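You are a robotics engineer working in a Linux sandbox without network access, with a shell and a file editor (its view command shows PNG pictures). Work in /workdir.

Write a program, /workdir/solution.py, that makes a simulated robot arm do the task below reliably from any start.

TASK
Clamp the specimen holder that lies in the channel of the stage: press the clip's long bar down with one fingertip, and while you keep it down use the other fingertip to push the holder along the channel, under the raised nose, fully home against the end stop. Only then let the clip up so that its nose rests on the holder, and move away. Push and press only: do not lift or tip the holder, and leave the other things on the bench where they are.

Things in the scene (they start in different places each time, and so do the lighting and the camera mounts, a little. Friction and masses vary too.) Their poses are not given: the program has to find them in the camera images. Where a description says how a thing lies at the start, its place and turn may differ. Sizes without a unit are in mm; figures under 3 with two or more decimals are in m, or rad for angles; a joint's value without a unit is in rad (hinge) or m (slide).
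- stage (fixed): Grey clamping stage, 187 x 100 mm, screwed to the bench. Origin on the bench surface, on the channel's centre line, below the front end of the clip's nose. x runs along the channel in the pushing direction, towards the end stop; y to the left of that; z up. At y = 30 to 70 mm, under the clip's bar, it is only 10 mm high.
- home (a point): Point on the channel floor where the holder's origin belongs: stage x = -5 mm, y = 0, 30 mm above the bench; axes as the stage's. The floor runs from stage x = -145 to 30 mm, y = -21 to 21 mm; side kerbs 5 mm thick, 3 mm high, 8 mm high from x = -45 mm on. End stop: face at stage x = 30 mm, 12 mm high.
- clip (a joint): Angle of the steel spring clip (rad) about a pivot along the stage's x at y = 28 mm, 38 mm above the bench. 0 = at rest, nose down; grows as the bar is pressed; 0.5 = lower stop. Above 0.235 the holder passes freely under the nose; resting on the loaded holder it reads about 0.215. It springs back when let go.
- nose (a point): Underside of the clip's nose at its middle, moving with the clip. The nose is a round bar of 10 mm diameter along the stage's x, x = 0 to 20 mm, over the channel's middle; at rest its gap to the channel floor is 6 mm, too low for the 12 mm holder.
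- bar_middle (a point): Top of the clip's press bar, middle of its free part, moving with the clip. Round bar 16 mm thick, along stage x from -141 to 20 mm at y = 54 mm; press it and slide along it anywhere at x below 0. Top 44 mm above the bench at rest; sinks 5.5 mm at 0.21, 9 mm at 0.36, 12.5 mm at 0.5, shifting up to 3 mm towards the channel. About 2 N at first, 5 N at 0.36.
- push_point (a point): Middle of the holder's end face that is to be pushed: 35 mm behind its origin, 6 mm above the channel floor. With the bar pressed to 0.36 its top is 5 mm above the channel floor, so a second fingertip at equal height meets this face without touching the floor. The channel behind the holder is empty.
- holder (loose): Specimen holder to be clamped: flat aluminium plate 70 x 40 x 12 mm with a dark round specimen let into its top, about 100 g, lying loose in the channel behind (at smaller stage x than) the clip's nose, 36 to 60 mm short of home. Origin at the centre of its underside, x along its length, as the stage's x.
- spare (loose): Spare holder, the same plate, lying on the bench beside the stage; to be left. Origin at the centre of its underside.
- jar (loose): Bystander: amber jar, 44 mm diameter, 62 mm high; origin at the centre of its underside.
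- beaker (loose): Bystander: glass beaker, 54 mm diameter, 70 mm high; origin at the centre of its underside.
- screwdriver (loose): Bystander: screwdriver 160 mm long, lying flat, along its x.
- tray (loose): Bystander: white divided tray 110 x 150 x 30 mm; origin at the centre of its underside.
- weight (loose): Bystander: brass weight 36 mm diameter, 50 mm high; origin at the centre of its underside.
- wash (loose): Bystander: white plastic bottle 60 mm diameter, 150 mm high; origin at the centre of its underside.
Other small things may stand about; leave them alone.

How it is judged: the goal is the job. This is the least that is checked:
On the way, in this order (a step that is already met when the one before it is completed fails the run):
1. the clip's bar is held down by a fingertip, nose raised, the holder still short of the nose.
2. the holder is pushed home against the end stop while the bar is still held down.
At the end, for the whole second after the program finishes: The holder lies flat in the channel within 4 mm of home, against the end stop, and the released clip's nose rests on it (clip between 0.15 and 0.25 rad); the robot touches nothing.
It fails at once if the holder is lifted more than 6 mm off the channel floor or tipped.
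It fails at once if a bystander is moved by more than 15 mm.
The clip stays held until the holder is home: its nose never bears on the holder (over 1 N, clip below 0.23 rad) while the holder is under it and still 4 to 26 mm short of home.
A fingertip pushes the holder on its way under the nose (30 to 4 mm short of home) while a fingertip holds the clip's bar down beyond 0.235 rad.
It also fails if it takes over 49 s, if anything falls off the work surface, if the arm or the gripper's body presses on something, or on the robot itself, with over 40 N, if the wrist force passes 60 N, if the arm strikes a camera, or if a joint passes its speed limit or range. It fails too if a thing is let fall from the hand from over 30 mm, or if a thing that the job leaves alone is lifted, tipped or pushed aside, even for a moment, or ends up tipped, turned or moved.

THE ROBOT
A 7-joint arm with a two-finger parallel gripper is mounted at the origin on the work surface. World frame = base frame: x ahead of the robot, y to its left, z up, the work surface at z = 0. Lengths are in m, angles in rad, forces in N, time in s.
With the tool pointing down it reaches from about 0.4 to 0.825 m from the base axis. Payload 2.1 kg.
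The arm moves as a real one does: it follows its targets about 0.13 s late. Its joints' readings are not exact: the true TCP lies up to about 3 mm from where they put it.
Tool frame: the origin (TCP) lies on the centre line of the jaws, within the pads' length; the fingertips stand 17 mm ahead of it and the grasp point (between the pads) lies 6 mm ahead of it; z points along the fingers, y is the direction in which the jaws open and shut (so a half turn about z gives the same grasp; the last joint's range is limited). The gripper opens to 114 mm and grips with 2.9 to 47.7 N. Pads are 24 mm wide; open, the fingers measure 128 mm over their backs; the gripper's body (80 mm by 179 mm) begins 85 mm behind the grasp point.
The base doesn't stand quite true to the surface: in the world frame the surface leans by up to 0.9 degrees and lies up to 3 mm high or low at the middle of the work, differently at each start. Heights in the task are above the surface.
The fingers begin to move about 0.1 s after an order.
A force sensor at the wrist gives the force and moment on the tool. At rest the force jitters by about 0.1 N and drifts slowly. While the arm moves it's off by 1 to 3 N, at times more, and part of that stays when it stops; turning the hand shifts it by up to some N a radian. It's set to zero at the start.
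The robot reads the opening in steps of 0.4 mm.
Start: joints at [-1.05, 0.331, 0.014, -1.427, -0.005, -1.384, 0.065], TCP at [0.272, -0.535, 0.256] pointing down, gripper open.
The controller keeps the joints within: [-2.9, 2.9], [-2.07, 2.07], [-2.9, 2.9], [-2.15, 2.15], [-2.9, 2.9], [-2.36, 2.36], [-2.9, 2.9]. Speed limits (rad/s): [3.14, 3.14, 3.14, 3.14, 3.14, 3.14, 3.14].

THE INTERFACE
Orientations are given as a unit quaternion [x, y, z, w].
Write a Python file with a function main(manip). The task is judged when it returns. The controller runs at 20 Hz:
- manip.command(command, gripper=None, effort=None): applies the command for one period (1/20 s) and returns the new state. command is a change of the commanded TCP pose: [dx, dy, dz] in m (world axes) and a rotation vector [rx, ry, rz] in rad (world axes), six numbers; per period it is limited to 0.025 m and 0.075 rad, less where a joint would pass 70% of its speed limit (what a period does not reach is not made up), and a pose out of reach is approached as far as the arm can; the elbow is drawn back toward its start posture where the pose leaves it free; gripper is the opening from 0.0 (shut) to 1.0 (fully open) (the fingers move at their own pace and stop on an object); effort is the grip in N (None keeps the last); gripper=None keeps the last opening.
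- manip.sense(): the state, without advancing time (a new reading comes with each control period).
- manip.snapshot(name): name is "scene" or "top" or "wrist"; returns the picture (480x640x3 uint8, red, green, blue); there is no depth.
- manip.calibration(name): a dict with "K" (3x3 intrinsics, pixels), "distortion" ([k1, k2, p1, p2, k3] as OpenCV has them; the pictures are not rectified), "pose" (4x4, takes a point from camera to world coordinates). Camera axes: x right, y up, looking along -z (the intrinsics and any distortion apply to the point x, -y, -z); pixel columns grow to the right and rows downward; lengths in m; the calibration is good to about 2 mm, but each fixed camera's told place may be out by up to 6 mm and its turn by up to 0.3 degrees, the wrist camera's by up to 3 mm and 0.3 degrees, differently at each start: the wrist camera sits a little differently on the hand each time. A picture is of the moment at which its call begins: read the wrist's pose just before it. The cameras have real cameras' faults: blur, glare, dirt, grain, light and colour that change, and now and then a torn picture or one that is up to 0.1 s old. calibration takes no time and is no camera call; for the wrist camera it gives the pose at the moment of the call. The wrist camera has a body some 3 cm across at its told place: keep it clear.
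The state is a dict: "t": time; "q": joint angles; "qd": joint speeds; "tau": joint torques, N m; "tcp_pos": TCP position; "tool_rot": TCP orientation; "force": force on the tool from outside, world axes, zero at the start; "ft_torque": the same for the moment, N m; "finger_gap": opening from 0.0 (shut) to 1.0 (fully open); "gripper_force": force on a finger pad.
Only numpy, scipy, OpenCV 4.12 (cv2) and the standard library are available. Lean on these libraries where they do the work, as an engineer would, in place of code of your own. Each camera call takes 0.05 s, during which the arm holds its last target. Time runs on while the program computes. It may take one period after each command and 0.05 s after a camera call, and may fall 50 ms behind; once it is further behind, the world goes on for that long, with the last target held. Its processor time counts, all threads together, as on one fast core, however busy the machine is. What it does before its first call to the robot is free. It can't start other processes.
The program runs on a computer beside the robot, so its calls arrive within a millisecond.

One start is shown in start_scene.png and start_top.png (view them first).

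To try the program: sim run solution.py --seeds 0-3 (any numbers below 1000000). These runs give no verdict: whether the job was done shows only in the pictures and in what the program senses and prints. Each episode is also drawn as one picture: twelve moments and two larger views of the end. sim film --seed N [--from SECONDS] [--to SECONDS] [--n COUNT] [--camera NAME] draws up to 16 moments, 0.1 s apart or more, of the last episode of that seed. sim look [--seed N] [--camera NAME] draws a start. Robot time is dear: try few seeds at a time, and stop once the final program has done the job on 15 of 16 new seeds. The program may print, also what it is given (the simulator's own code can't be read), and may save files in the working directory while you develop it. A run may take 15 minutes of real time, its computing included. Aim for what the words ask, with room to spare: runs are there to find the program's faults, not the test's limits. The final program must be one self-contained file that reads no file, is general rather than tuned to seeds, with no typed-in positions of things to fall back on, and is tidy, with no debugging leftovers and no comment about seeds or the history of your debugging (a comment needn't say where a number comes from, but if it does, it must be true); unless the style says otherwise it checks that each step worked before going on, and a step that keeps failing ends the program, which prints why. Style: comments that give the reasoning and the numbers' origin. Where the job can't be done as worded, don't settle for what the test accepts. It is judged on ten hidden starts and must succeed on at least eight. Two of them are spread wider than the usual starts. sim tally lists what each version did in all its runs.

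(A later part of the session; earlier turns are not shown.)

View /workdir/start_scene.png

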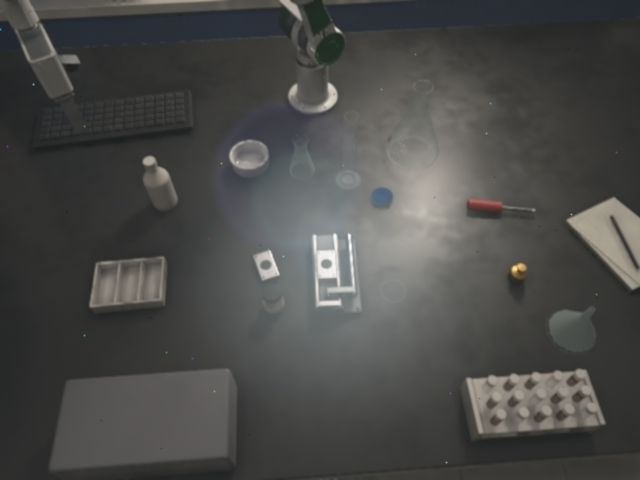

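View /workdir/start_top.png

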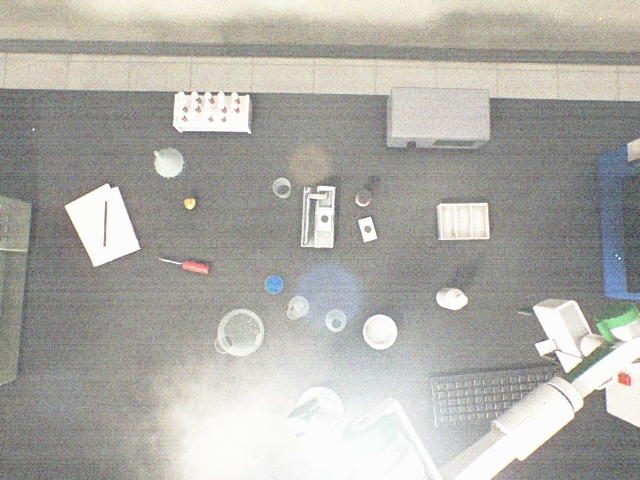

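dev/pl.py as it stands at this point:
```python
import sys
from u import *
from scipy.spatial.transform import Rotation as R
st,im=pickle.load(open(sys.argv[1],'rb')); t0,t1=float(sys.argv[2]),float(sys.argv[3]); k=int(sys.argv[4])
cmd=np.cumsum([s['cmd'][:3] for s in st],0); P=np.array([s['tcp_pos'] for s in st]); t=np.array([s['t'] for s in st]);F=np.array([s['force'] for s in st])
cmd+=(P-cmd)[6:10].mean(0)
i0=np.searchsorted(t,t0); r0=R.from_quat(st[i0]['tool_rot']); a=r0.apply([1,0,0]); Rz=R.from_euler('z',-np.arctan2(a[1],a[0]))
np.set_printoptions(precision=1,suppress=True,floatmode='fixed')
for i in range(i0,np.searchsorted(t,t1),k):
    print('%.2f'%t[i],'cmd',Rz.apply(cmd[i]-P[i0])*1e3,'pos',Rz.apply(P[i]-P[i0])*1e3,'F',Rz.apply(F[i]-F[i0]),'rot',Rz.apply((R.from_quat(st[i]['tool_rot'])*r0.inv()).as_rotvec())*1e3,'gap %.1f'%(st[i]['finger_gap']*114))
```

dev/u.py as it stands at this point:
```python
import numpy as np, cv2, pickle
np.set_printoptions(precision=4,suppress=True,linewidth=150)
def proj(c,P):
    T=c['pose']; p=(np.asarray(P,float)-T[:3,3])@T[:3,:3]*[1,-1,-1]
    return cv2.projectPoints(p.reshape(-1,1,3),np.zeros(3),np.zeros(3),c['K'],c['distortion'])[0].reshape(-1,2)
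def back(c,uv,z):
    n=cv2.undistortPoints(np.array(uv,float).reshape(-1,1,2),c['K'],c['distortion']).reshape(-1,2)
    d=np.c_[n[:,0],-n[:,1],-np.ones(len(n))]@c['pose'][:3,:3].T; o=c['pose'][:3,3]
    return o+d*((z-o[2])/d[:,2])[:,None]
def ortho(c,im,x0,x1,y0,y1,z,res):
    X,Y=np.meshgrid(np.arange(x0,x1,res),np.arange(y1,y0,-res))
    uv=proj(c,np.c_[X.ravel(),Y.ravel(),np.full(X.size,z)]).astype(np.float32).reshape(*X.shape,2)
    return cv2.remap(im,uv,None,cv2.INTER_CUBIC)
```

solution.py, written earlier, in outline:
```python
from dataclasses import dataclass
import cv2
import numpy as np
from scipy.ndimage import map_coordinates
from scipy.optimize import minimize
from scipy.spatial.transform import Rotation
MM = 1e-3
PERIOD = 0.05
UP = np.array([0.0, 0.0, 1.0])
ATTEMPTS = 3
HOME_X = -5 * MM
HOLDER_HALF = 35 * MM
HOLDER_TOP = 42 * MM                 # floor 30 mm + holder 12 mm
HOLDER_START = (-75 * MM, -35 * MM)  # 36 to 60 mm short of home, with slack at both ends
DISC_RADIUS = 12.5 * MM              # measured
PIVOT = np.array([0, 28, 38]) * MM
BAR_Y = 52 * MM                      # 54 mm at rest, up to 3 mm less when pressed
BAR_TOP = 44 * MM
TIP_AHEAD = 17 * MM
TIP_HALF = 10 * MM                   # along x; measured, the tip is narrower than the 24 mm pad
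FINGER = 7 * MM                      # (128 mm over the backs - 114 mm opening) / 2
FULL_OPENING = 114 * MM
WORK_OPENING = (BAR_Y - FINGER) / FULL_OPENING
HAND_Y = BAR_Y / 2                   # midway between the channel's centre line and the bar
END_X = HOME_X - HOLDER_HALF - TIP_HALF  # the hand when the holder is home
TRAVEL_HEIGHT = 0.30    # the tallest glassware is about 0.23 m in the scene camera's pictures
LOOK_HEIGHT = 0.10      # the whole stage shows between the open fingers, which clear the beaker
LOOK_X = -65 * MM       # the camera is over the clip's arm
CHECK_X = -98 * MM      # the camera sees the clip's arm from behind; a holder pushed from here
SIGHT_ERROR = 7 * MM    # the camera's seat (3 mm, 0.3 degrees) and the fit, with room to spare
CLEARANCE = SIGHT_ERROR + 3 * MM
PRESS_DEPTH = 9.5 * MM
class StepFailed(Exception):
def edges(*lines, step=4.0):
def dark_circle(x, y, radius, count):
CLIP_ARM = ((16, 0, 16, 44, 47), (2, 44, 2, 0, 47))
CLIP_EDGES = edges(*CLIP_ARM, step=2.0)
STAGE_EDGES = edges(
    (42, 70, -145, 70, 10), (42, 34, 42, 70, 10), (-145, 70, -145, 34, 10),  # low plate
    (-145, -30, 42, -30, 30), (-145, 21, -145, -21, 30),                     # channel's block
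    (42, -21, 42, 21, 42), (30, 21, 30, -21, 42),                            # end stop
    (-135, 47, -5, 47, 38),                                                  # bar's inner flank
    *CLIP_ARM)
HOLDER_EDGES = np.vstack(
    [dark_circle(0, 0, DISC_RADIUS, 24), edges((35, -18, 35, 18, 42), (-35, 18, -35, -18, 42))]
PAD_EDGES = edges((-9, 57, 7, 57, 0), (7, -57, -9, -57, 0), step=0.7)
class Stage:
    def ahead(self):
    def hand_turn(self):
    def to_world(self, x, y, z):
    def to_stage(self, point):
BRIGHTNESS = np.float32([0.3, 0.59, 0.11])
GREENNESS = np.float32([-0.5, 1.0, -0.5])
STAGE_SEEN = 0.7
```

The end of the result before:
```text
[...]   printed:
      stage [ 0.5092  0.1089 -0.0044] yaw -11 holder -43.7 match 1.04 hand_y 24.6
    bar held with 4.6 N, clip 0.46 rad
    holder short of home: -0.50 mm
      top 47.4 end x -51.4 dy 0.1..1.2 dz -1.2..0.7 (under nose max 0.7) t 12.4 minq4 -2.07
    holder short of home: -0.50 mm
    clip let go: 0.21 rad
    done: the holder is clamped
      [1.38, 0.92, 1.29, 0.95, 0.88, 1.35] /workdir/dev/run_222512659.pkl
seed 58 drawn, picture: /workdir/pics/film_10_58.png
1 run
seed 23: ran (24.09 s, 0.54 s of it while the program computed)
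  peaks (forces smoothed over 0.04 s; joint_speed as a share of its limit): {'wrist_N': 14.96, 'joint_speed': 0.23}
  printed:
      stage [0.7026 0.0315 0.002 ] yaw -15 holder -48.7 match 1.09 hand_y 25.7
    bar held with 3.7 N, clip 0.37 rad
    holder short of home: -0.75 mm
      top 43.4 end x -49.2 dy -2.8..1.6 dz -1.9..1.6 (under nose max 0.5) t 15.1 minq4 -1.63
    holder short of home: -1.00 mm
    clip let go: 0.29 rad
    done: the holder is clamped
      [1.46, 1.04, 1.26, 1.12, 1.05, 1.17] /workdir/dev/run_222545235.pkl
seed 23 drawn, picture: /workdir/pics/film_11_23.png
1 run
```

```bash
cd /workdir/dev; python3 pl.py run_222484798.pkl 9.3 16.5 2;python3 pl.py run_222446832.pkl 12 20 3; cat > im2.py <<'E'
import sys
from u import *
rows=[]
for f in sys.argv[1:]:
    st,im=pickle.load(open(f,'rb')); w=[x for x in im if x[0]=='wrist']
    rows.append(np.hstack([cv2.resize(w[3*int(i)+1][2][0:340,200:500,::-1],None,fx=1.4,fy=1.4) for i in range(4)]))
cv2.imwrite('a.png',np.vstack(rows))
E
python3 im2.py run_222484798.pkl run_222512659.pkl run_222545235.pkl
```

View /workdir/dev/a.png

```text
9.34 cmd [ 2.7  2.2 -4.8] pos [0.0 0.0 0.0] F [0.0 0.0 0.0] rot [0.0 0.0 0.0] gap 44.9
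9.44 cmd [ 2.7  2.2 -5.6] pos [ 0.2 -0.1 -0.8] F [-0.3  0.3  0.3] rot [-0.3 -0.5  0.0] gap 44.9
9.54 cmd [ 2.7  2.2 -6.4] pos [ 0.1 -0.1 -1.7] F [-0.4  0.4  0.4] rot [-0.2 -0.3 -0.0] gap 44.9
9.64 cmd [ 2.7  2.2 -7.2] pos [ 0.0 -0.0 -2.5] F [-0.5  0.2 -0.0] rot [-0.1 -0.1  0.0] gap 44.9
9.74 cmd [ 2.7  2.2 -8.0] pos [-0.0  0.0 -3.3] F [-0.1  0.1  0.1] rot [-0.0  0.0 -0.0] gap 44.9
9.84 cmd [ 2.7  2.2 -8.8] pos [-0.0  0.0 -4.1] F [-0.5  0.2  0.1] rot [-0.0  0.0 -0.0] gap 44.9
9.94 cmd [ 2.7  2.2 -9.6] pos [-0.0  0.1 -4.7] F [-0.6  0.6  2.0] rot [ 0.3  0.3 -0.2] gap 44.9
10.04 cmd [  2.7   2.2 -10.4] pos [-0.0  0.2 -5.4] F [-0.1  0.9  2.2] rot [0.5 0.2 0.1] gap 44.9
10.14 cmd [  2.7   2.2 -11.2] pos [-0.1  0.4 -6.4] F [-0.4  1.1  2.7] rot [0.7 0.3 0.1] gap 44.9
10.24 cmd [  2.7   2.2 -12.0] pos [-0.0  0.5 -7.2] F [-0.6  1.3  3.2] rot [0.8 0.4 0.2] gap 44.9
10.34 cmd [  2.7   2.2 -12.8] pos [-0.0  0.5 -8.1] F [-0.6  1.6  3.2] rot [0.9 0.5 0.3] gap 44.9
10.44 cmd [  2.7   2.2 -13.6] pos [-0.0  0.6 -8.9] F [-0.8  2.0  3.2] rot [1.0 0.4 0.3] gap 44.9
10.54 cmd [  2.7   2.2 -14.4] pos [-0.0  0.6 -9.7] F [-0.5  2.5  3.4] rot [1.0 0.5 0.4] gap 44.9
10.64 cmd [  2.7   2.2 -15.2] pos [ -0.0   0.6 -10.5] F [-0.8  2.6  3.5] rot [1.0 0.4 0.2] gap 44.9
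10.74 cmd [  2.7   2.2 -16.0] pos [ -0.1   0.6 -11.4] F [-0.8  2.9  3.6] rot [1.0 0.5 0.3] gap 44.9
10.84 cmd [  2.7   2.2 -16.8] pos [ -0.0   0.4 -12.1] F [-0.5  2.2  3.5] rot [0.5 0.3 0.5] gap 44.9
10.94 cmd [  2.7   2.2 -17.6] pos [ -0.0   0.2 -12.9] F [-0.4  2.8  4.1] rot [0.3 0.1 0.0] gap 44.9
11.04 cmd [  4.2   2.2 -17.7] pos [  0.1  -0.1 -13.6] F [-0.2  2.7  4.4] rot [-0.2  0.2  0.1] gap 44.9
11.14 cmd [  5.7   2.2 -17.7] pos [  0.2  -0.3 -14.4] F [-0.1  1.0  5.2] rot [-0.8  1.0  0.7] gap 44.9
11.24 cmd [  7.2   2.2 -17.6] pos [  0.3  -0.4 -14.8] F [-1.6  0.7  5.4] rot [-0.6  3.0  0.7] gap 44.9
11.34 cmd [  8.7   2.2 -17.4] pos [  0.3  -0.4 -15.1] F [-2.2  1.4  5.5] rot [ 0.8  5.0 -1.2] gap 44.9
11.44 cmd [ 10.2   2.2 -17.1] pos [  0.4  -0.5 -15.3] F [-3.3  1.7  5.2] rot [ 2.0  7.3 -2.3] gap 44.9
11.54 cmd [ 11.7   2.2 -16.8] pos [  0.5  -0.5 -15.4] F [-4.4  1.6  4.9] rot [ 2.8  9.9 -2.6] gap 44.9
11.64 cmd [ 13.2   2.2 -16.5] pos [  0.5  -0.6 -15.4] F [-5.1  2.0  5.1] rot [ 3.7 12.2 -3.8] gap 44.9
11.74 cmd [ 14.7   2.2 -16.2] pos [  0.9  -0.8 -15.4] F [-5.6  2.9  4.5] rot [ 4.3 13.2 -6.4] gap 44.9
11.84 cmd [ 16.2   2.2 -15.9] pos [  3.4  -1.3 -14.7] F [-4.1  2.3  4.6] rot [ 2.9 11.0 -6.7] gap 44.9
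11.94 cmd [ 17.7   2.2 -15.8] pos [  7.2  -2.3 -13.5] F [-3.9  1.3  4.1] rot [ 0.6  6.7 -7.4] gap 44.9
12.04 cmd [ 19.2   2.2 -15.9] pos [ 10.2  -3.1 -12.6] F [-5.0  1.2  1.3] rot [-2.1  4.7 -6.0] gap 44.9
12.14 cmd [ 20.7   2.2 -16.2] pos [ 13.4  -3.6 -12.0] F [-4.6 -0.1  4.4] rot [-5.7  3.8  0.5] gap 44.9
12.24 cmd [ 22.2   2.2 -16.5] pos [ 15.6  -3.3 -12.1] F [-5.0 -1.2  4.4] rot [-5.0  2.5 -0.4] gap 44.9
12.34 cmd [ 22.2   2.2 -16.5] pos [ 19.0  -2.1 -12.3] F [-1.7 -1.5 -1.5] rot [-3.1 -2.4 -8.1] gap 44.9
12.44 cmd [ 22.2   2.2 -16.5] pos [ 19.6  -1.8 -12.2] F [-3.5 -1.8  4.7] rot [-3.5 -0.9  0.8] gap 44.9
12.54 cmd [ 22.2   2.2 -16.5] pos [ 20.0  -1.4 -12.3] F [-3.0 -2.3  4.8] rot [-3.0 -1.7  0.5] gap 44.9
12.64 cmd [ 22.2   2.2 -16.5] pos [ 20.4  -1.0 -12.3] F [-2.6 -2.7  4.5] rot [-2.4 -2.1  0.4] gap 44.9
12.89 cmd [ 22.5   1.9 -16.5] pos [ 20.7  -0.4 -12.4] F [-1.4 -2.7  4.8] rot [-1.4 -2.4  0.0] gap 44.9
12.99 cmd [ 23.0   1.3 -16.5] pos [ 20.8  -0.3 -12.5] F [-1.6 -2.7  4.7] rot [-0.8 -1.7  0.5] gap 44.9
13.09 cmd [ 23.3   0.9 -16.5] pos [ 20.9  -0.3 -12.7] F [-2.0 -2.6  4.7] rot [ 0.0 -0.4  1.4] gap 44.9
13.19 cmd [ 23.3   0.9 -16.5] pos [ 20.9  -0.3 -12.8] F [-2.0 -2.3  4.6] rot [0.5 0.2 1.7] gap 44.9
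13.29 cmd [ 23.3   0.9 -16.5] pos [ 20.9  -0.4 -12.9] F [-1.9 -1.8  4.5] rot [1.0 0.1 0.9] gap 44.9
13.39 cmd [ 23.3   0.9 -16.5] pos [ 20.9  -0.4 -12.9] F [-1.7 -1.3  4.4] rot [1.2 0.0 0.4] gap 44.9
13.49 cmd [ 23.3   0.9 -16.5] pos [ 20.8  -0.4 -12.9] F [-1.5 -1.2  4.4] rot [ 1.3 -0.1  0.2] gap 44.9
13.59 cmd [ 23.3   0.9 -11.3] pos [ 20.8  -0.4 -12.7] F [-1.0 -0.9  3.6] rot [ 1.5  0.3 -0.1] gap 44.9
13.69 cmd [23.3  0.9  2.6] pos [21.0 -0.2 -9.1] F [-0.1 -0.6  1.5] rot [2.1 1.3 1.1] gap 44.9
13.79 cmd [23.3  0.9 20.7] pos [23.9  4.4  2.1] F [-0.4  2.2 -0.4] rot [ 9.1 -2.4 -0.9] gap 44.9
13.89 cmd [23.3  0.9 37.4] pos [24.9  4.5 18.9] F [ 0.3  1.7 -1.3] rot [ 7.9 -4.0 -4.1] gap 44.9
13.99 cmd [23.3  0.9 47.4] pos [25.2  3.8 35.2] F [-0.1  0.7  0.2] rot [ 6.9 -5.8 -4.7] gap 44.9
14.09 cmd [23.3  0.9 48.7] pos [25.5  4.1 46.1] F [0.1 0.0 0.1] rot [ 5.7 -5.7 -0.7] gap 44.9
14.19 cmd [23.3  0.9 48.7] pos [23.7  2.4 50.1] F [-0.2  0.1 -0.0] rot [ 3.6 -2.9  0.5] gap 44.9
14.29 cmd [23.3  0.9 48.7] pos [22.5  1.6 51.1] F [ 0.1  0.2 -0.6] rot [ 2.7 -1.1  1.1] gap 44.9
14.39 cmd [23.3  0.9 48.7] pos [21.9  0.9 51.6] F [ 0.1  0.2 -0.0] rot [ 1.9 -0.5  1.2] gap 44.9
14.49 cmd [23.3  0.9 48.7] pos [21.3  0.1 51.9] F [-0.1  0.4  0.0] rot [ 1.2 -0.2  0.7] gap 44.9
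14.59 cmd [23.3  0.9 48.7] pos [21.0 -0.5 52.1] F [ 0.0  0.4 -0.3] rot [ 0.7 -0.2  0.2] gap 47.9
14.69 cmd [23.3  0.9 48.7] pos [20.8 -0.8 52.2] F [-0.3  0.3 -0.0] rot [ 0.5 -0.1 -0.2] gap 59.7
14.79 cmd [23.3  0.9 48.7] pos [20.6 -1.1 52.3] F [ 0.2 -0.2 -0.3] rot [ 0.3 -0.1 -0.4] gap 73.1
14.89 cmd [23.3  0.9 48.7] pos [20.6 -1.2 52.4] F [ 0.1 -0.0 -0.2] rot [ 0.2 -0.1 -0.4] gap 86.4
14.99 cmd [23.3  0.9 48.7] pos [20.5 -1.3 52.4] F [ 0.0 -0.1 -0.1] rot [ 0.1 -0.0 -0.4] gap 100.1
15.09 cmd [23.3  0.9 48.7] pos [20.5 -1.3 52.4] F [ 0.1  0.0 -0.1] rot [ 0.1  0.0 -0.4] gap 111.5
15.19 cmd [25.3  0.9 48.4] pos [20.5 -1.3 52.4] F [ 0.0  0.0 -0.2] rot [ 0.1  0.1 -0.4] gap 113.8
15.29 cmd [38.1  0.8 46.3] pos [20.6 -1.4 53.3] F [-2.2  1.4  1.0] rot [ 2.5  5.0 -2.8] gap 113.8
15.39 cmd [50.9  0.7 44.3] pos [30.3 -4.7 51.9] F [-0.9  0.9  0.3] rot [-0.9  2.1 -9.3] gap 114.2
15.49 cmd [52.9  0.6 44.0] pos [44.8 -3.7 49.5] F [ 0.4 -0.7  0.9] rot [-3.5 -3.4 -5.5] gap 114.2
15.59 cmd [52.9  0.6 44.0] pos [50.6 -1.9 48.5] F [0.5 0.4 0.6] rot [-3.6 -3.0  5.9] gap 114.2
15.69 cmd [52.9  0.6 44.0] pos [50.8 -1.5 48.0] F [-0.6  0.3 -0.2] rot [-2.5 -1.0  0.4] gap 114.2
15.79 cmd [52.9  0.6 44.0] pos [50.8 -1.3 47.9] F [-0.1  0.5 -0.2] rot [-2.2 -0.2  0.4] gap 114.2
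16.09 cmd [52.9  0.6 44.0] pos [50.6 -1.1 47.8] F [-0.4  0.2 -0.0] rot [-1.6  0.9  0.4] gap 114.2
16.19 cmd [52.9  0.6 44.0] pos [50.5 -1.1 47.7] F [-0.1  0.3  0.1] rot [-1.6  1.0  0.4] gap 111.1
16.29 cmd [52.9  0.6 44.0] pos [50.3 -1.4 47.7] F [-0.3  0.7 -0.2] rot [-1.7  1.2 -0.3] gap 99.3
16.39 cmd [52.9  0.6 44.0] pos [50.1 -1.6 47.7] F [-0.3  0.3 -0.1] rot [-1.7  1.3 -0.8] gap 86.0
16.49 cmd [52.9  0.6 44.0] pos [50.1 -1.6 47.8] F [-0.3  0.3 -0.2] rot [-1.8  1.3 -0.8] gap 72.3
12.03 cmd [ 1.7 -0.0 -2.8] pos [0.0 0.0 0.0] F [0.0 0.0 0.0] rot [0.0 0.0 0.0] gap 44.9
12.18 cmd [ 1.7 -0.0 -4.0] pos [ 0.3 -0.4 -1.1] F [0.2 0.2 0.1] rot [-0.5 -0.8 -0.2] gap 44.9
12.32 cmd [ 1.7 -0.0 -5.2] pos [ 0.2 -0.5 -2.2] F [ 0.8 -0.5  1.4] rot [-0.6 -0.7 -4.6] gap 44.9
12.47 cmd [ 4.0 -0.0 -5.3] pos [ 0.2 -0.6 -3.5] F [ 0.5 -0.5  2.2] rot [-0.9  0.1 -4.3] gap 44.9
12.62 cmd [ 6.2 -0.0 -5.0] pos [ 0.3 -0.8 -4.6] F [ 0.2 -0.7  2.7] rot [-0.8  3.3 -3.0] gap 44.9
12.78 cmd [ 8.5 -0.0 -4.5] pos [ 0.6 -0.8 -4.8] F [-1.6 -0.5  2.6] rot [0.1 7.4 5.0] gap 44.9
12.93 cmd [10.7 -0.0 -3.9] pos [ 0.7 -0.9 -5.0] F [-2.8 -0.2  2.6] rot [ 1.2 12.0  4.7] gap 44.9
13.07 cmd [13.0 -0.0 -3.2] pos [ 0.9 -0.9 -5.1] F [-4.5  0.6  2.4] rot [ 2.3 16.5  4.5] gap 44.9
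13.22 cmd [15.2 -0.0 -2.6] pos [ 2.4 -0.9 -4.8] F [-4.2  0.3  2.2] rot [ 2.8 17.7  4.4] gap 44.9
13.38 cmd [17.5 -0.0 -2.1] pos [ 5.0 -0.9 -4.2] F [-4.2  0.8  1.9] rot [ 2.6 17.2  4.5] gap 44.9
13.53 cmd [19.7 -0.1 -1.8] pos [ 7.4 -0.9 -3.7] F [-4.2  0.4  1.2] rot [ 2.5 16.9  4.5] gap 44.9
13.68 cmd [22.0 -0.1 -1.6] pos [ 9.4 -1.0 -3.5] F [-4.6  0.1  1.5] rot [ 2.5 17.5  4.3] gap 44.9
13.82 cmd [23.5 -0.1 -1.4] pos [11.6 -1.1 -3.3] F [-3.9  0.0  0.5] rot [ 2.4 17.4  4.1] gap 44.9
13.97 cmd [23.5 -0.1 -1.4] pos [12.6 -1.2 -3.2] F [-4.4  0.3  1.2] rot [ 2.5 17.3  4.0] gap 44.9
14.12 cmd [23.5 -0.1 -1.4] pos [12.5 -1.2 -3.3] F [-4.5  0.5  1.2] rot [ 2.5 17.6  3.7] gap 44.9
14.43 cmd [25.0 -0.1 -1.4] pos [12.6 -1.2 -3.3] F [-4.9  0.4  1.3] rot [ 2.6 18.2  3.7] gap 44.9
14.57 cmd [27.2 -0.1 -1.3] pos [14.7 -1.4 -3.1] F [-4.4  0.8  1.1] rot [ 2.4 17.2  3.5] gap 44.9
14.72 cmd [29.5 -0.1 -1.2] pos [16.8 -1.5 -3.1] F [-4.4  0.4  1.3] rot [ 2.4 17.3  3.1] gap 44.9
14.88 cmd [31.7 -0.1 -1.2] pos [19.0 -1.7 -3.0] F [-4.2  0.2  1.5] rot [ 2.2 17.2  2.7] gap 44.9
15.03 cmd [34.0 -0.1 -1.2] pos [21.2 -2.0 -2.9] F [-4.5 -0.4  1.2] rot [ 2.1 17.2  2.3] gap 44.9
15.18 cmd [36.2 -0.1 -1.2] pos [23.3 -2.2 -2.9] F [-4.6  0.1  1.2] rot [ 2.0 17.4  1.8] gap 44.9
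15.32 cmd [38.5 -0.1 -1.2] pos [25.4 -2.5 -2.8] F [-4.4  0.2  0.9] rot [ 1.9 17.3  1.2] gap 44.9
15.47 cmd [40.7 -0.1 -1.2] pos [27.6 -2.8 -2.8] F [-4.6 -0.1  1.8] rot [ 1.7 17.3  0.6] gap 44.9
15.62 cmd [43.0 -0.1 -1.2] pos [29.8 -3.0 -2.8] F [-5.1  0.1  1.3] rot [ 1.6 17.3  0.3] gap 44.9
15.78 cmd [45.2 -0.1 -1.2] pos [32.0 -3.2 -2.8] F [-4.5  0.2  0.8] rot [ 1.5 17.3  0.0] gap 44.9
15.93 cmd [47.5 -0.1 -1.3] pos [34.2 -3.4 -2.8] F [-4.6  0.1  1.5] rot [ 1.3 17.4 -0.1] gap 44.9
16.07 cmd [49.7 -0.1 -1.3] pos [36.5 -3.5 -2.9] F [-5.2 -0.6  1.2] rot [ 1.2 17.3 -0.1] gap 44.9
16.23 cmd [52.0 -0.1 -1.3] pos [38.7 -3.6 -2.9] F [-5.0  0.1  1.7] rot [ 1.0 17.4 -0.2] gap 44.9
16.38 cmd [54.2 -0.1 -1.3] pos [41.0 -3.7 -2.9] F [-4.7 -0.5  1.9] rot [ 0.9 17.3 -0.2] gap 44.9
16.52 cmd [56.5 -0.1 -1.3] pos [43.2 -3.8 -2.9] F [-4.9 -0.3  1.1] rot [ 0.8 17.3 -0.1] gap 44.9
16.68 cmd [58.7 -0.1 -1.3] pos [45.5 -3.9 -2.9] F [-4.9 -0.4  1.8] rot [ 0.7 17.3 -0.2] gap 44.9
16.82 cmd [61.0 -0.1 -1.3] pos [47.7 -4.0 -2.9] F [-4.7 -0.2  1.1] rot [ 0.7 17.3 -0.2] gap 44.9
16.98 cmd [63.2 -0.1 -1.3] pos [50.0 -4.0 -2.9] F [-4.9 -0.6  1.8] rot [ 0.6 17.3 -0.2] gap 44.9
17.12 cmd [65.5 -0.1 -1.3] pos [52.2 -4.1 -2.9] F [-4.6 -0.2  1.5] rot [ 0.5 17.2 -0.2] gap 44.9
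17.27 cmd [67.7 -0.1 -1.3] pos [54.5 -4.2 -2.9] F [-4.8 -0.7  1.5] rot [ 0.4 17.2 -0.3] gap 44.9
17.43 cmd [70.0 -0.1 -1.3] pos [56.8 -4.2 -2.9] F [-4.8 -0.7  1.0] rot [ 0.3 17.2 -0.2] gap 44.9
17.57 cmd [72.2 -0.1 -1.4] pos [59.0 -4.3 -2.9] F [-4.7 -0.4  1.3] rot [ 0.2 17.2 -0.3] gap 44.9
17.73 cmd [74.5 -0.1 -1.4] pos [61.3 -4.3 -2.9] F [-4.1  0.2  1.4] rot [ 0.1 17.2 -0.2] gap 44.9
17.88 cmd [76.7 -0.1 -1.3] pos [61.7 -4.4 -3.0] F [-6.9  0.4  4.0] rot [ 1.0 21.6 -2.2] gap 44.9
18.02 cmd [77.5 -0.1 -1.3] pos [61.9 -4.4 -3.0] F [-9.2  1.7  6.2] rot [ 2.0 26.0 -5.3] gap 44.9
18.18 cmd [75.2 -0.1 -1.3] pos [61.9 -4.4 -3.0] F [-9.6  1.6  6.3] rot [ 2.2 26.4 -5.2] gap 44.9
18.32 cmd [73.0 -0.1 -1.3] pos [61.9 -4.4 -3.0] F [-8.7  1.5  6.5] rot [ 1.9 25.5 -5.0] gap 44.9
18.48 cmd [70.7 -0.1 -1.2] pos [61.8 -4.4 -3.0] F [-6.8  0.4  4.9] rot [ 0.9 21.2 -4.8] gap 44.9
18.62 cmd [68.5 -0.1 -1.2] pos [61.7 -4.4 -3.0] F [-4.3 -0.9  2.3] rot [-0.2 16.4 -4.9] gap 44.9
18.77 cmd [66.2 -0.1 -1.2] pos [61.6 -4.3 -2.7] F [-2.7 -1.4  0.8] rot [-1.2 11.4 -5.1] gap 44.9
18.93 cmd [64.0 -0.1 -1.4] pos [61.6 -3.8 -1.1] F [-1.5 -2.0  2.5] rot [-2.7  5.4 -8.0] gap 44.9
19.07 cmd [61.7 -0.1 -2.0] pos [61.3 -3.6 -0.5] F [ 0.2 -3.0 -2.6] rot [-4.7  0.1 -3.8] gap 44.9
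19.23 cmd [59.5 -0.1 -2.7] pos [61.0 -3.2 -0.1] F [ 0.5 -2.9  0.5] rot [-5.3 -5.4  0.6] gap 44.9
19.38 cmd [57.2 -0.1 -3.6] pos [60.2 -2.5  0.2] F [ 3.1 -3.9  0.5] rot [-4.6 -8.6 -0.7] gap 44.9
19.52 cmd [57.2 -0.1 -3.6] pos [57.4  1.6 -1.4] F [ 1.6 -2.5  0.1] rot [ 1.1 -3.8  2.4] gap 44.9
19.68 cmd [57.2 -0.1 -3.6] pos [56.6  2.8 -1.9] F [ 1.0 -2.3  0.7] rot [ 4.8 -2.4 -0.1] gap 44.9
19.98 cmd [57.2 -0.1 -3.0] pos [56.5  3.1 -1.8] F [ 2.4 -1.6  0.2] rot [ 1.8 -1.2  3.9] gap 44.9
```

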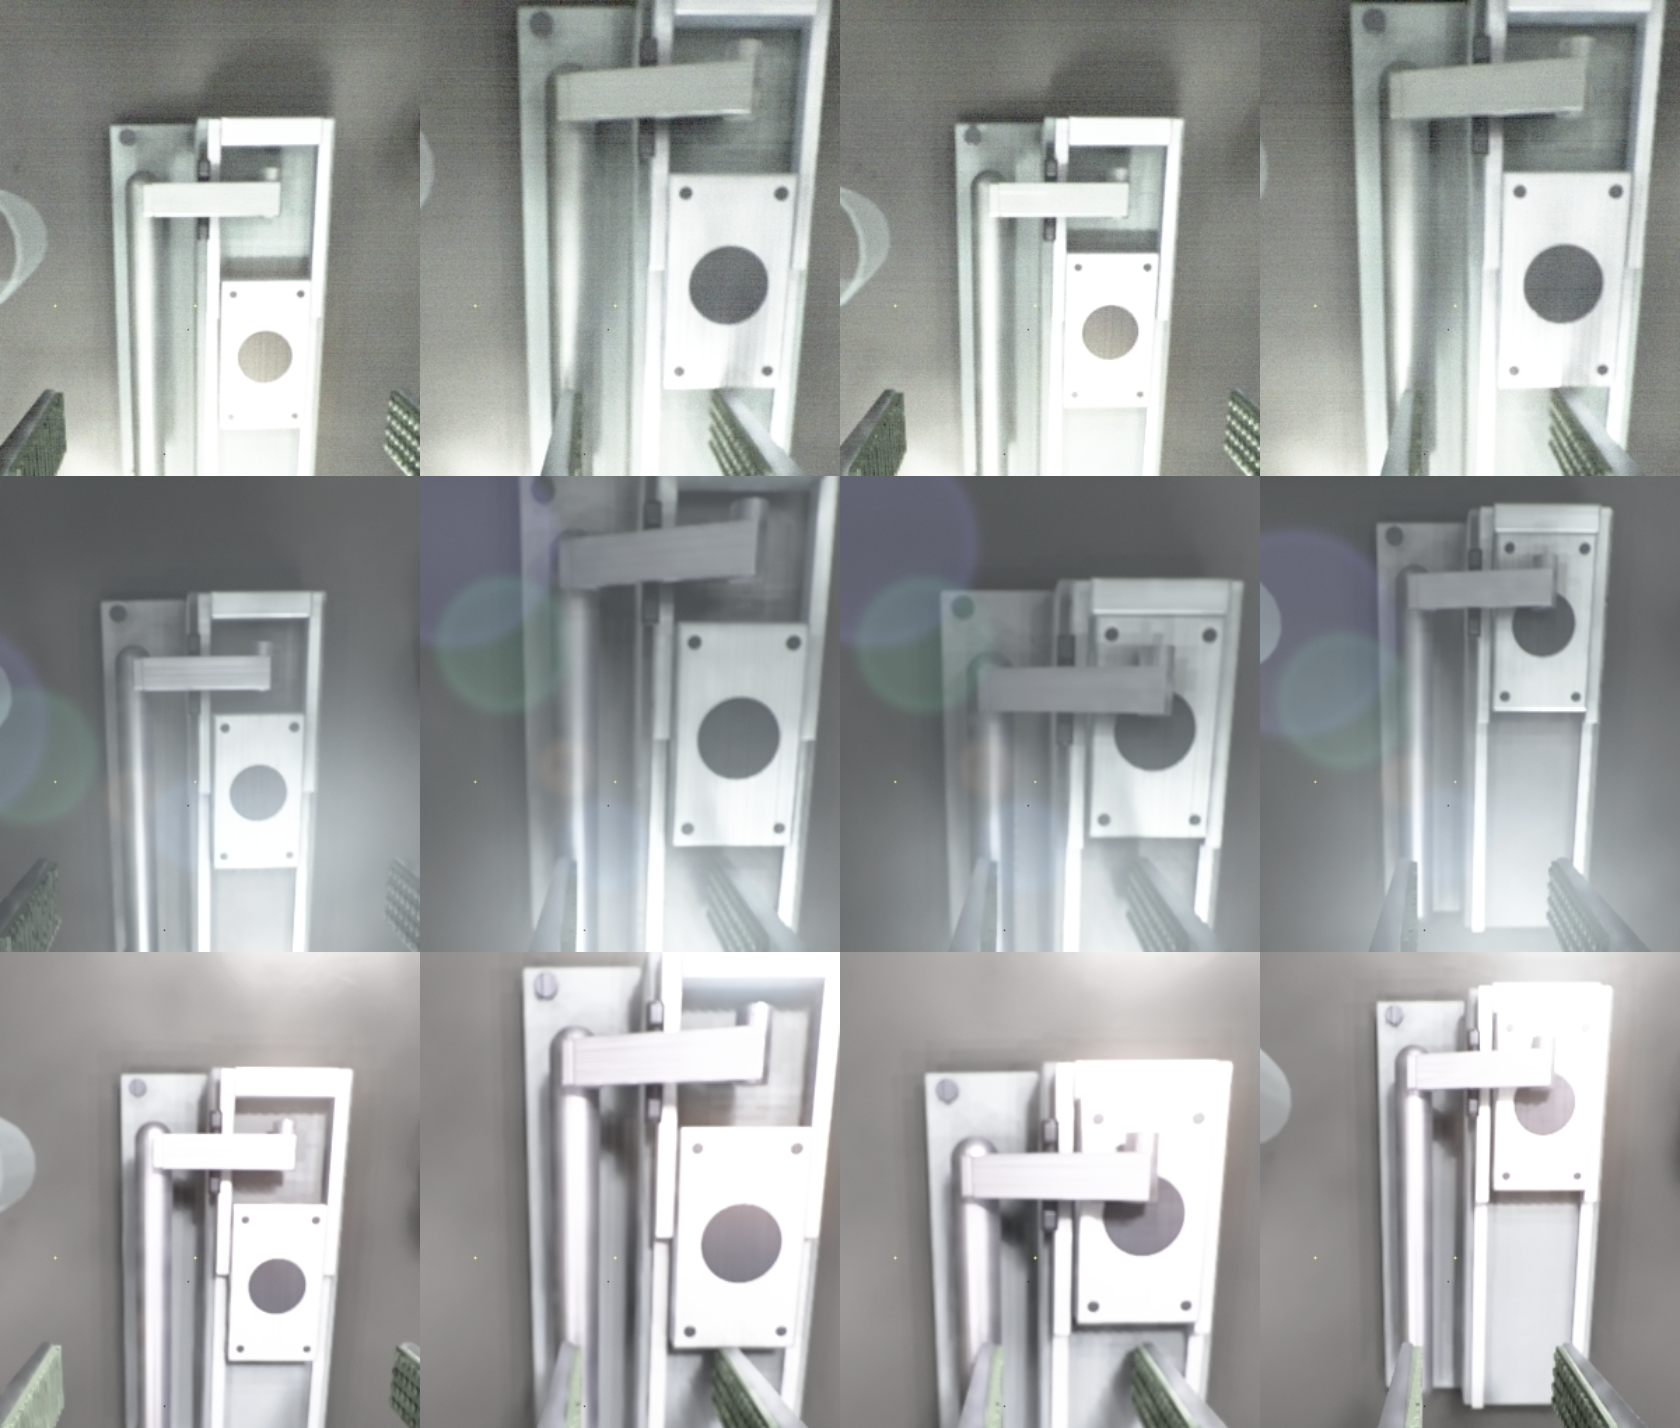

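```bash
cd /workdir/dev; cat > t3.py <<'E'
import sys,time; sys.path.insert(0,'..')
from u import *
import solution as S
from scipy.spatial.transform import Rotation as R
def load(f):
    st,w=pickle.load(open(f,'rb'))
    return [(w[i][0],(np.median([x[2] for x in w[i:i+3]],0).astype('f4'),dict(w[i][1],pose=np.mean([x[1]['pose'] for x in w[i:i+3]],0))),w[i+1][3]) for i in range(0,len(w),3)]
if __name__=='__main__':
  rows=[]
  for f in sys.argv[1:]:
    L=load(f); g=max((S.search_stage(s) for n,s,_ in L[:2]),key=lambda s:s.match)
    st=S.refine_stage(S.close_view(L[2][1],g),g); print(f,st.origin,round(st.match,2))
    s=L[2][2]; Rt=R.from_quat(s['tool_rot']); tips=s['tcp_pos']+Rt.apply([0,0,.017]); e=S.find_sideways_error(L[2][1],st,tips) or 0
    A=cv2.resize(L[2][1][0][265:335,215:515,::-1].astype('u1'),None,fx=5,fy=5,interpolation=cv2.INTER_CUBIC)
    for sy in (-1,1):
        uv=(proj(L[2][1][1],tips+Rt.apply(np.array([[10,57*sy,0],[-10,57*sy,0]])*1e-3-[0,e,0]))-[215,265]+.5)*5-.5
        cv2.polylines(A,[uv.round().astype('i4')],False,(0,0,255))
    rows.append(A)
    for n,sh,s in L[3:]:
        v=S.close_view(sh,st); a0=S.find_clip_angle(v,st); h0=S.find_holder(v,st); r=S.refine_stage(v,st)
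        p=st.to_stage(s['tcp_pos']+R.from_quat(s['tool_rot']).apply([0,0,.017]))*1e3
        print('  tips',p.round(1),'d',((st.to_stage(r.origin))*1e3).round(1),'dyaw %.1f m %.2f'%((r.yaw-st.yaw)*1e3,r.match),'angle',S.describe(a0,''),S.describe(S.find_clip_angle(v,r),''),'holder',S.describe(h0,'',1e-3),S.describe(S.find_holder(v,r),'',1e-3))
  cv2.imwrite('a.png',np.vstack(rows))
E
python3 t3.py run_221892737.pkl run_222446832.pkl run_222484798.pkl run_222512659.pkl run_222545235.pkl
```

View /workdir/dev/a.png

```text
run_221892737.pkl [ 0.6567 -0.1029  0.0001] 1.27
  tips [-100.5   26.9   36. ] d [ 0.1 -0.3  0.1] dyaw 1.3 m 1.04 angle 0.35  0.35  holder -44.50  -44.50 
  tips [-58.6  27.1  36.9] d [-0.6 -0.7  0.3] dyaw -3.4 m 0.92 angle 0.23  0.10  holder -4.50  -3.75 
  tips [-129.4   26.1   99.9] d [ 0.2  0.7 -0.3] dyaw 2.9 m 1.11 angle 0.24  0.22  holder -4.00  -4.25 
run_222446832.pkl [ 0.6184  0.0265 -0.0038] 1.13
  tips [-98.6  23.4  36.8] d [-0.1 -0.1  0.3] dyaw 5.0 m 0.92 angle 0.42  0.32  holder -53.00  -52.75 
  tips [-54.4  27.7  38. ] d [-0.6 -0.7 -0.6] dyaw -4.0 m 0.85 angle 0.12  0.14  holder -4.75  -4.25 
  tips [-98.3  26.4  99.9] d [-0.1  0.  -3.7] dyaw -11.3 m 1.00 angle 0.26  0.26  holder -4.50  -4.00 
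run_222484798.pkl [ 0.5219 -0.1132 -0.0052] 1.1
  tips [-95.6  25.   40.6] d [ 0.7 -0.2  0.4] dyaw 4.1 m 0.99 angle 0.26  0.29  holder -49.25  -49.75 
  tips [-65.5  24.6 100.7] d [ 0.  -0.1 -0. ] dyaw 0.7 m 1.12 angle 0.21  0.22  holder -49.00  -49.00 
  tips [-96.1  23.2  40.2] d [ 0.7 -0.   0.7] dyaw 2.8 m 1.00 angle 0.27  0.26  holder -49.25  -49.75 
  tips [-65.1  25.  100.7] d [ 0.  -0.1 -0. ] dyaw 0.7 m 1.12 angle 0.03  0.03  holder -49.00  -49.00 
  tips [-93.1  22.3  41. ] d [ 0.7 -0.1  0.6] dyaw 3.2 m 0.99 angle 0.23  0.23  holder -48.00  -48.50 
run_222512659.pkl [ 0.5092  0.1089 -0.0044] 1.04
  tips [-97.9  25.5  36.9] d [-0.  -0.6  0.4] dyaw 1.3 m 0.95 angle 0.46  0.42  holder -43.50  -43.50 
  tips [-60.7  24.4  38.2] d [ 0.6 -0.7  0.3] dyaw 1.0 m 0.99 angle 0.19  0.27  holder -4.50  -5.25 
  tips [-98.4  25.6 100. ] d [ 0.6 -0.1  0.5] dyaw 5.8 m 1.03 angle 0.21  0.19  holder -4.50  -5.25 
run_222545235.pkl [0.7026 0.0315 0.002 ] 1.09
  tips [-91.1  27.   35.2] d [ 0.6 -0.4  0.4] dyaw 0.6 m 1.13 angle 0.37  0.36  holder -45.25  -45.75 
  tips [-58.3  20.7  34.7] d [-0.2 -0.6  0.1] dyaw 5.2 m 0.90 angle 0.31  0.36  holder -4.25  -4.00 
  tips [-97.4  26.   99.9] d [ 0.3 -0.1 -0.6] dyaw 1.5 m 1.10 angle 0.29  0.29  holder -4.00  -4.25
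```

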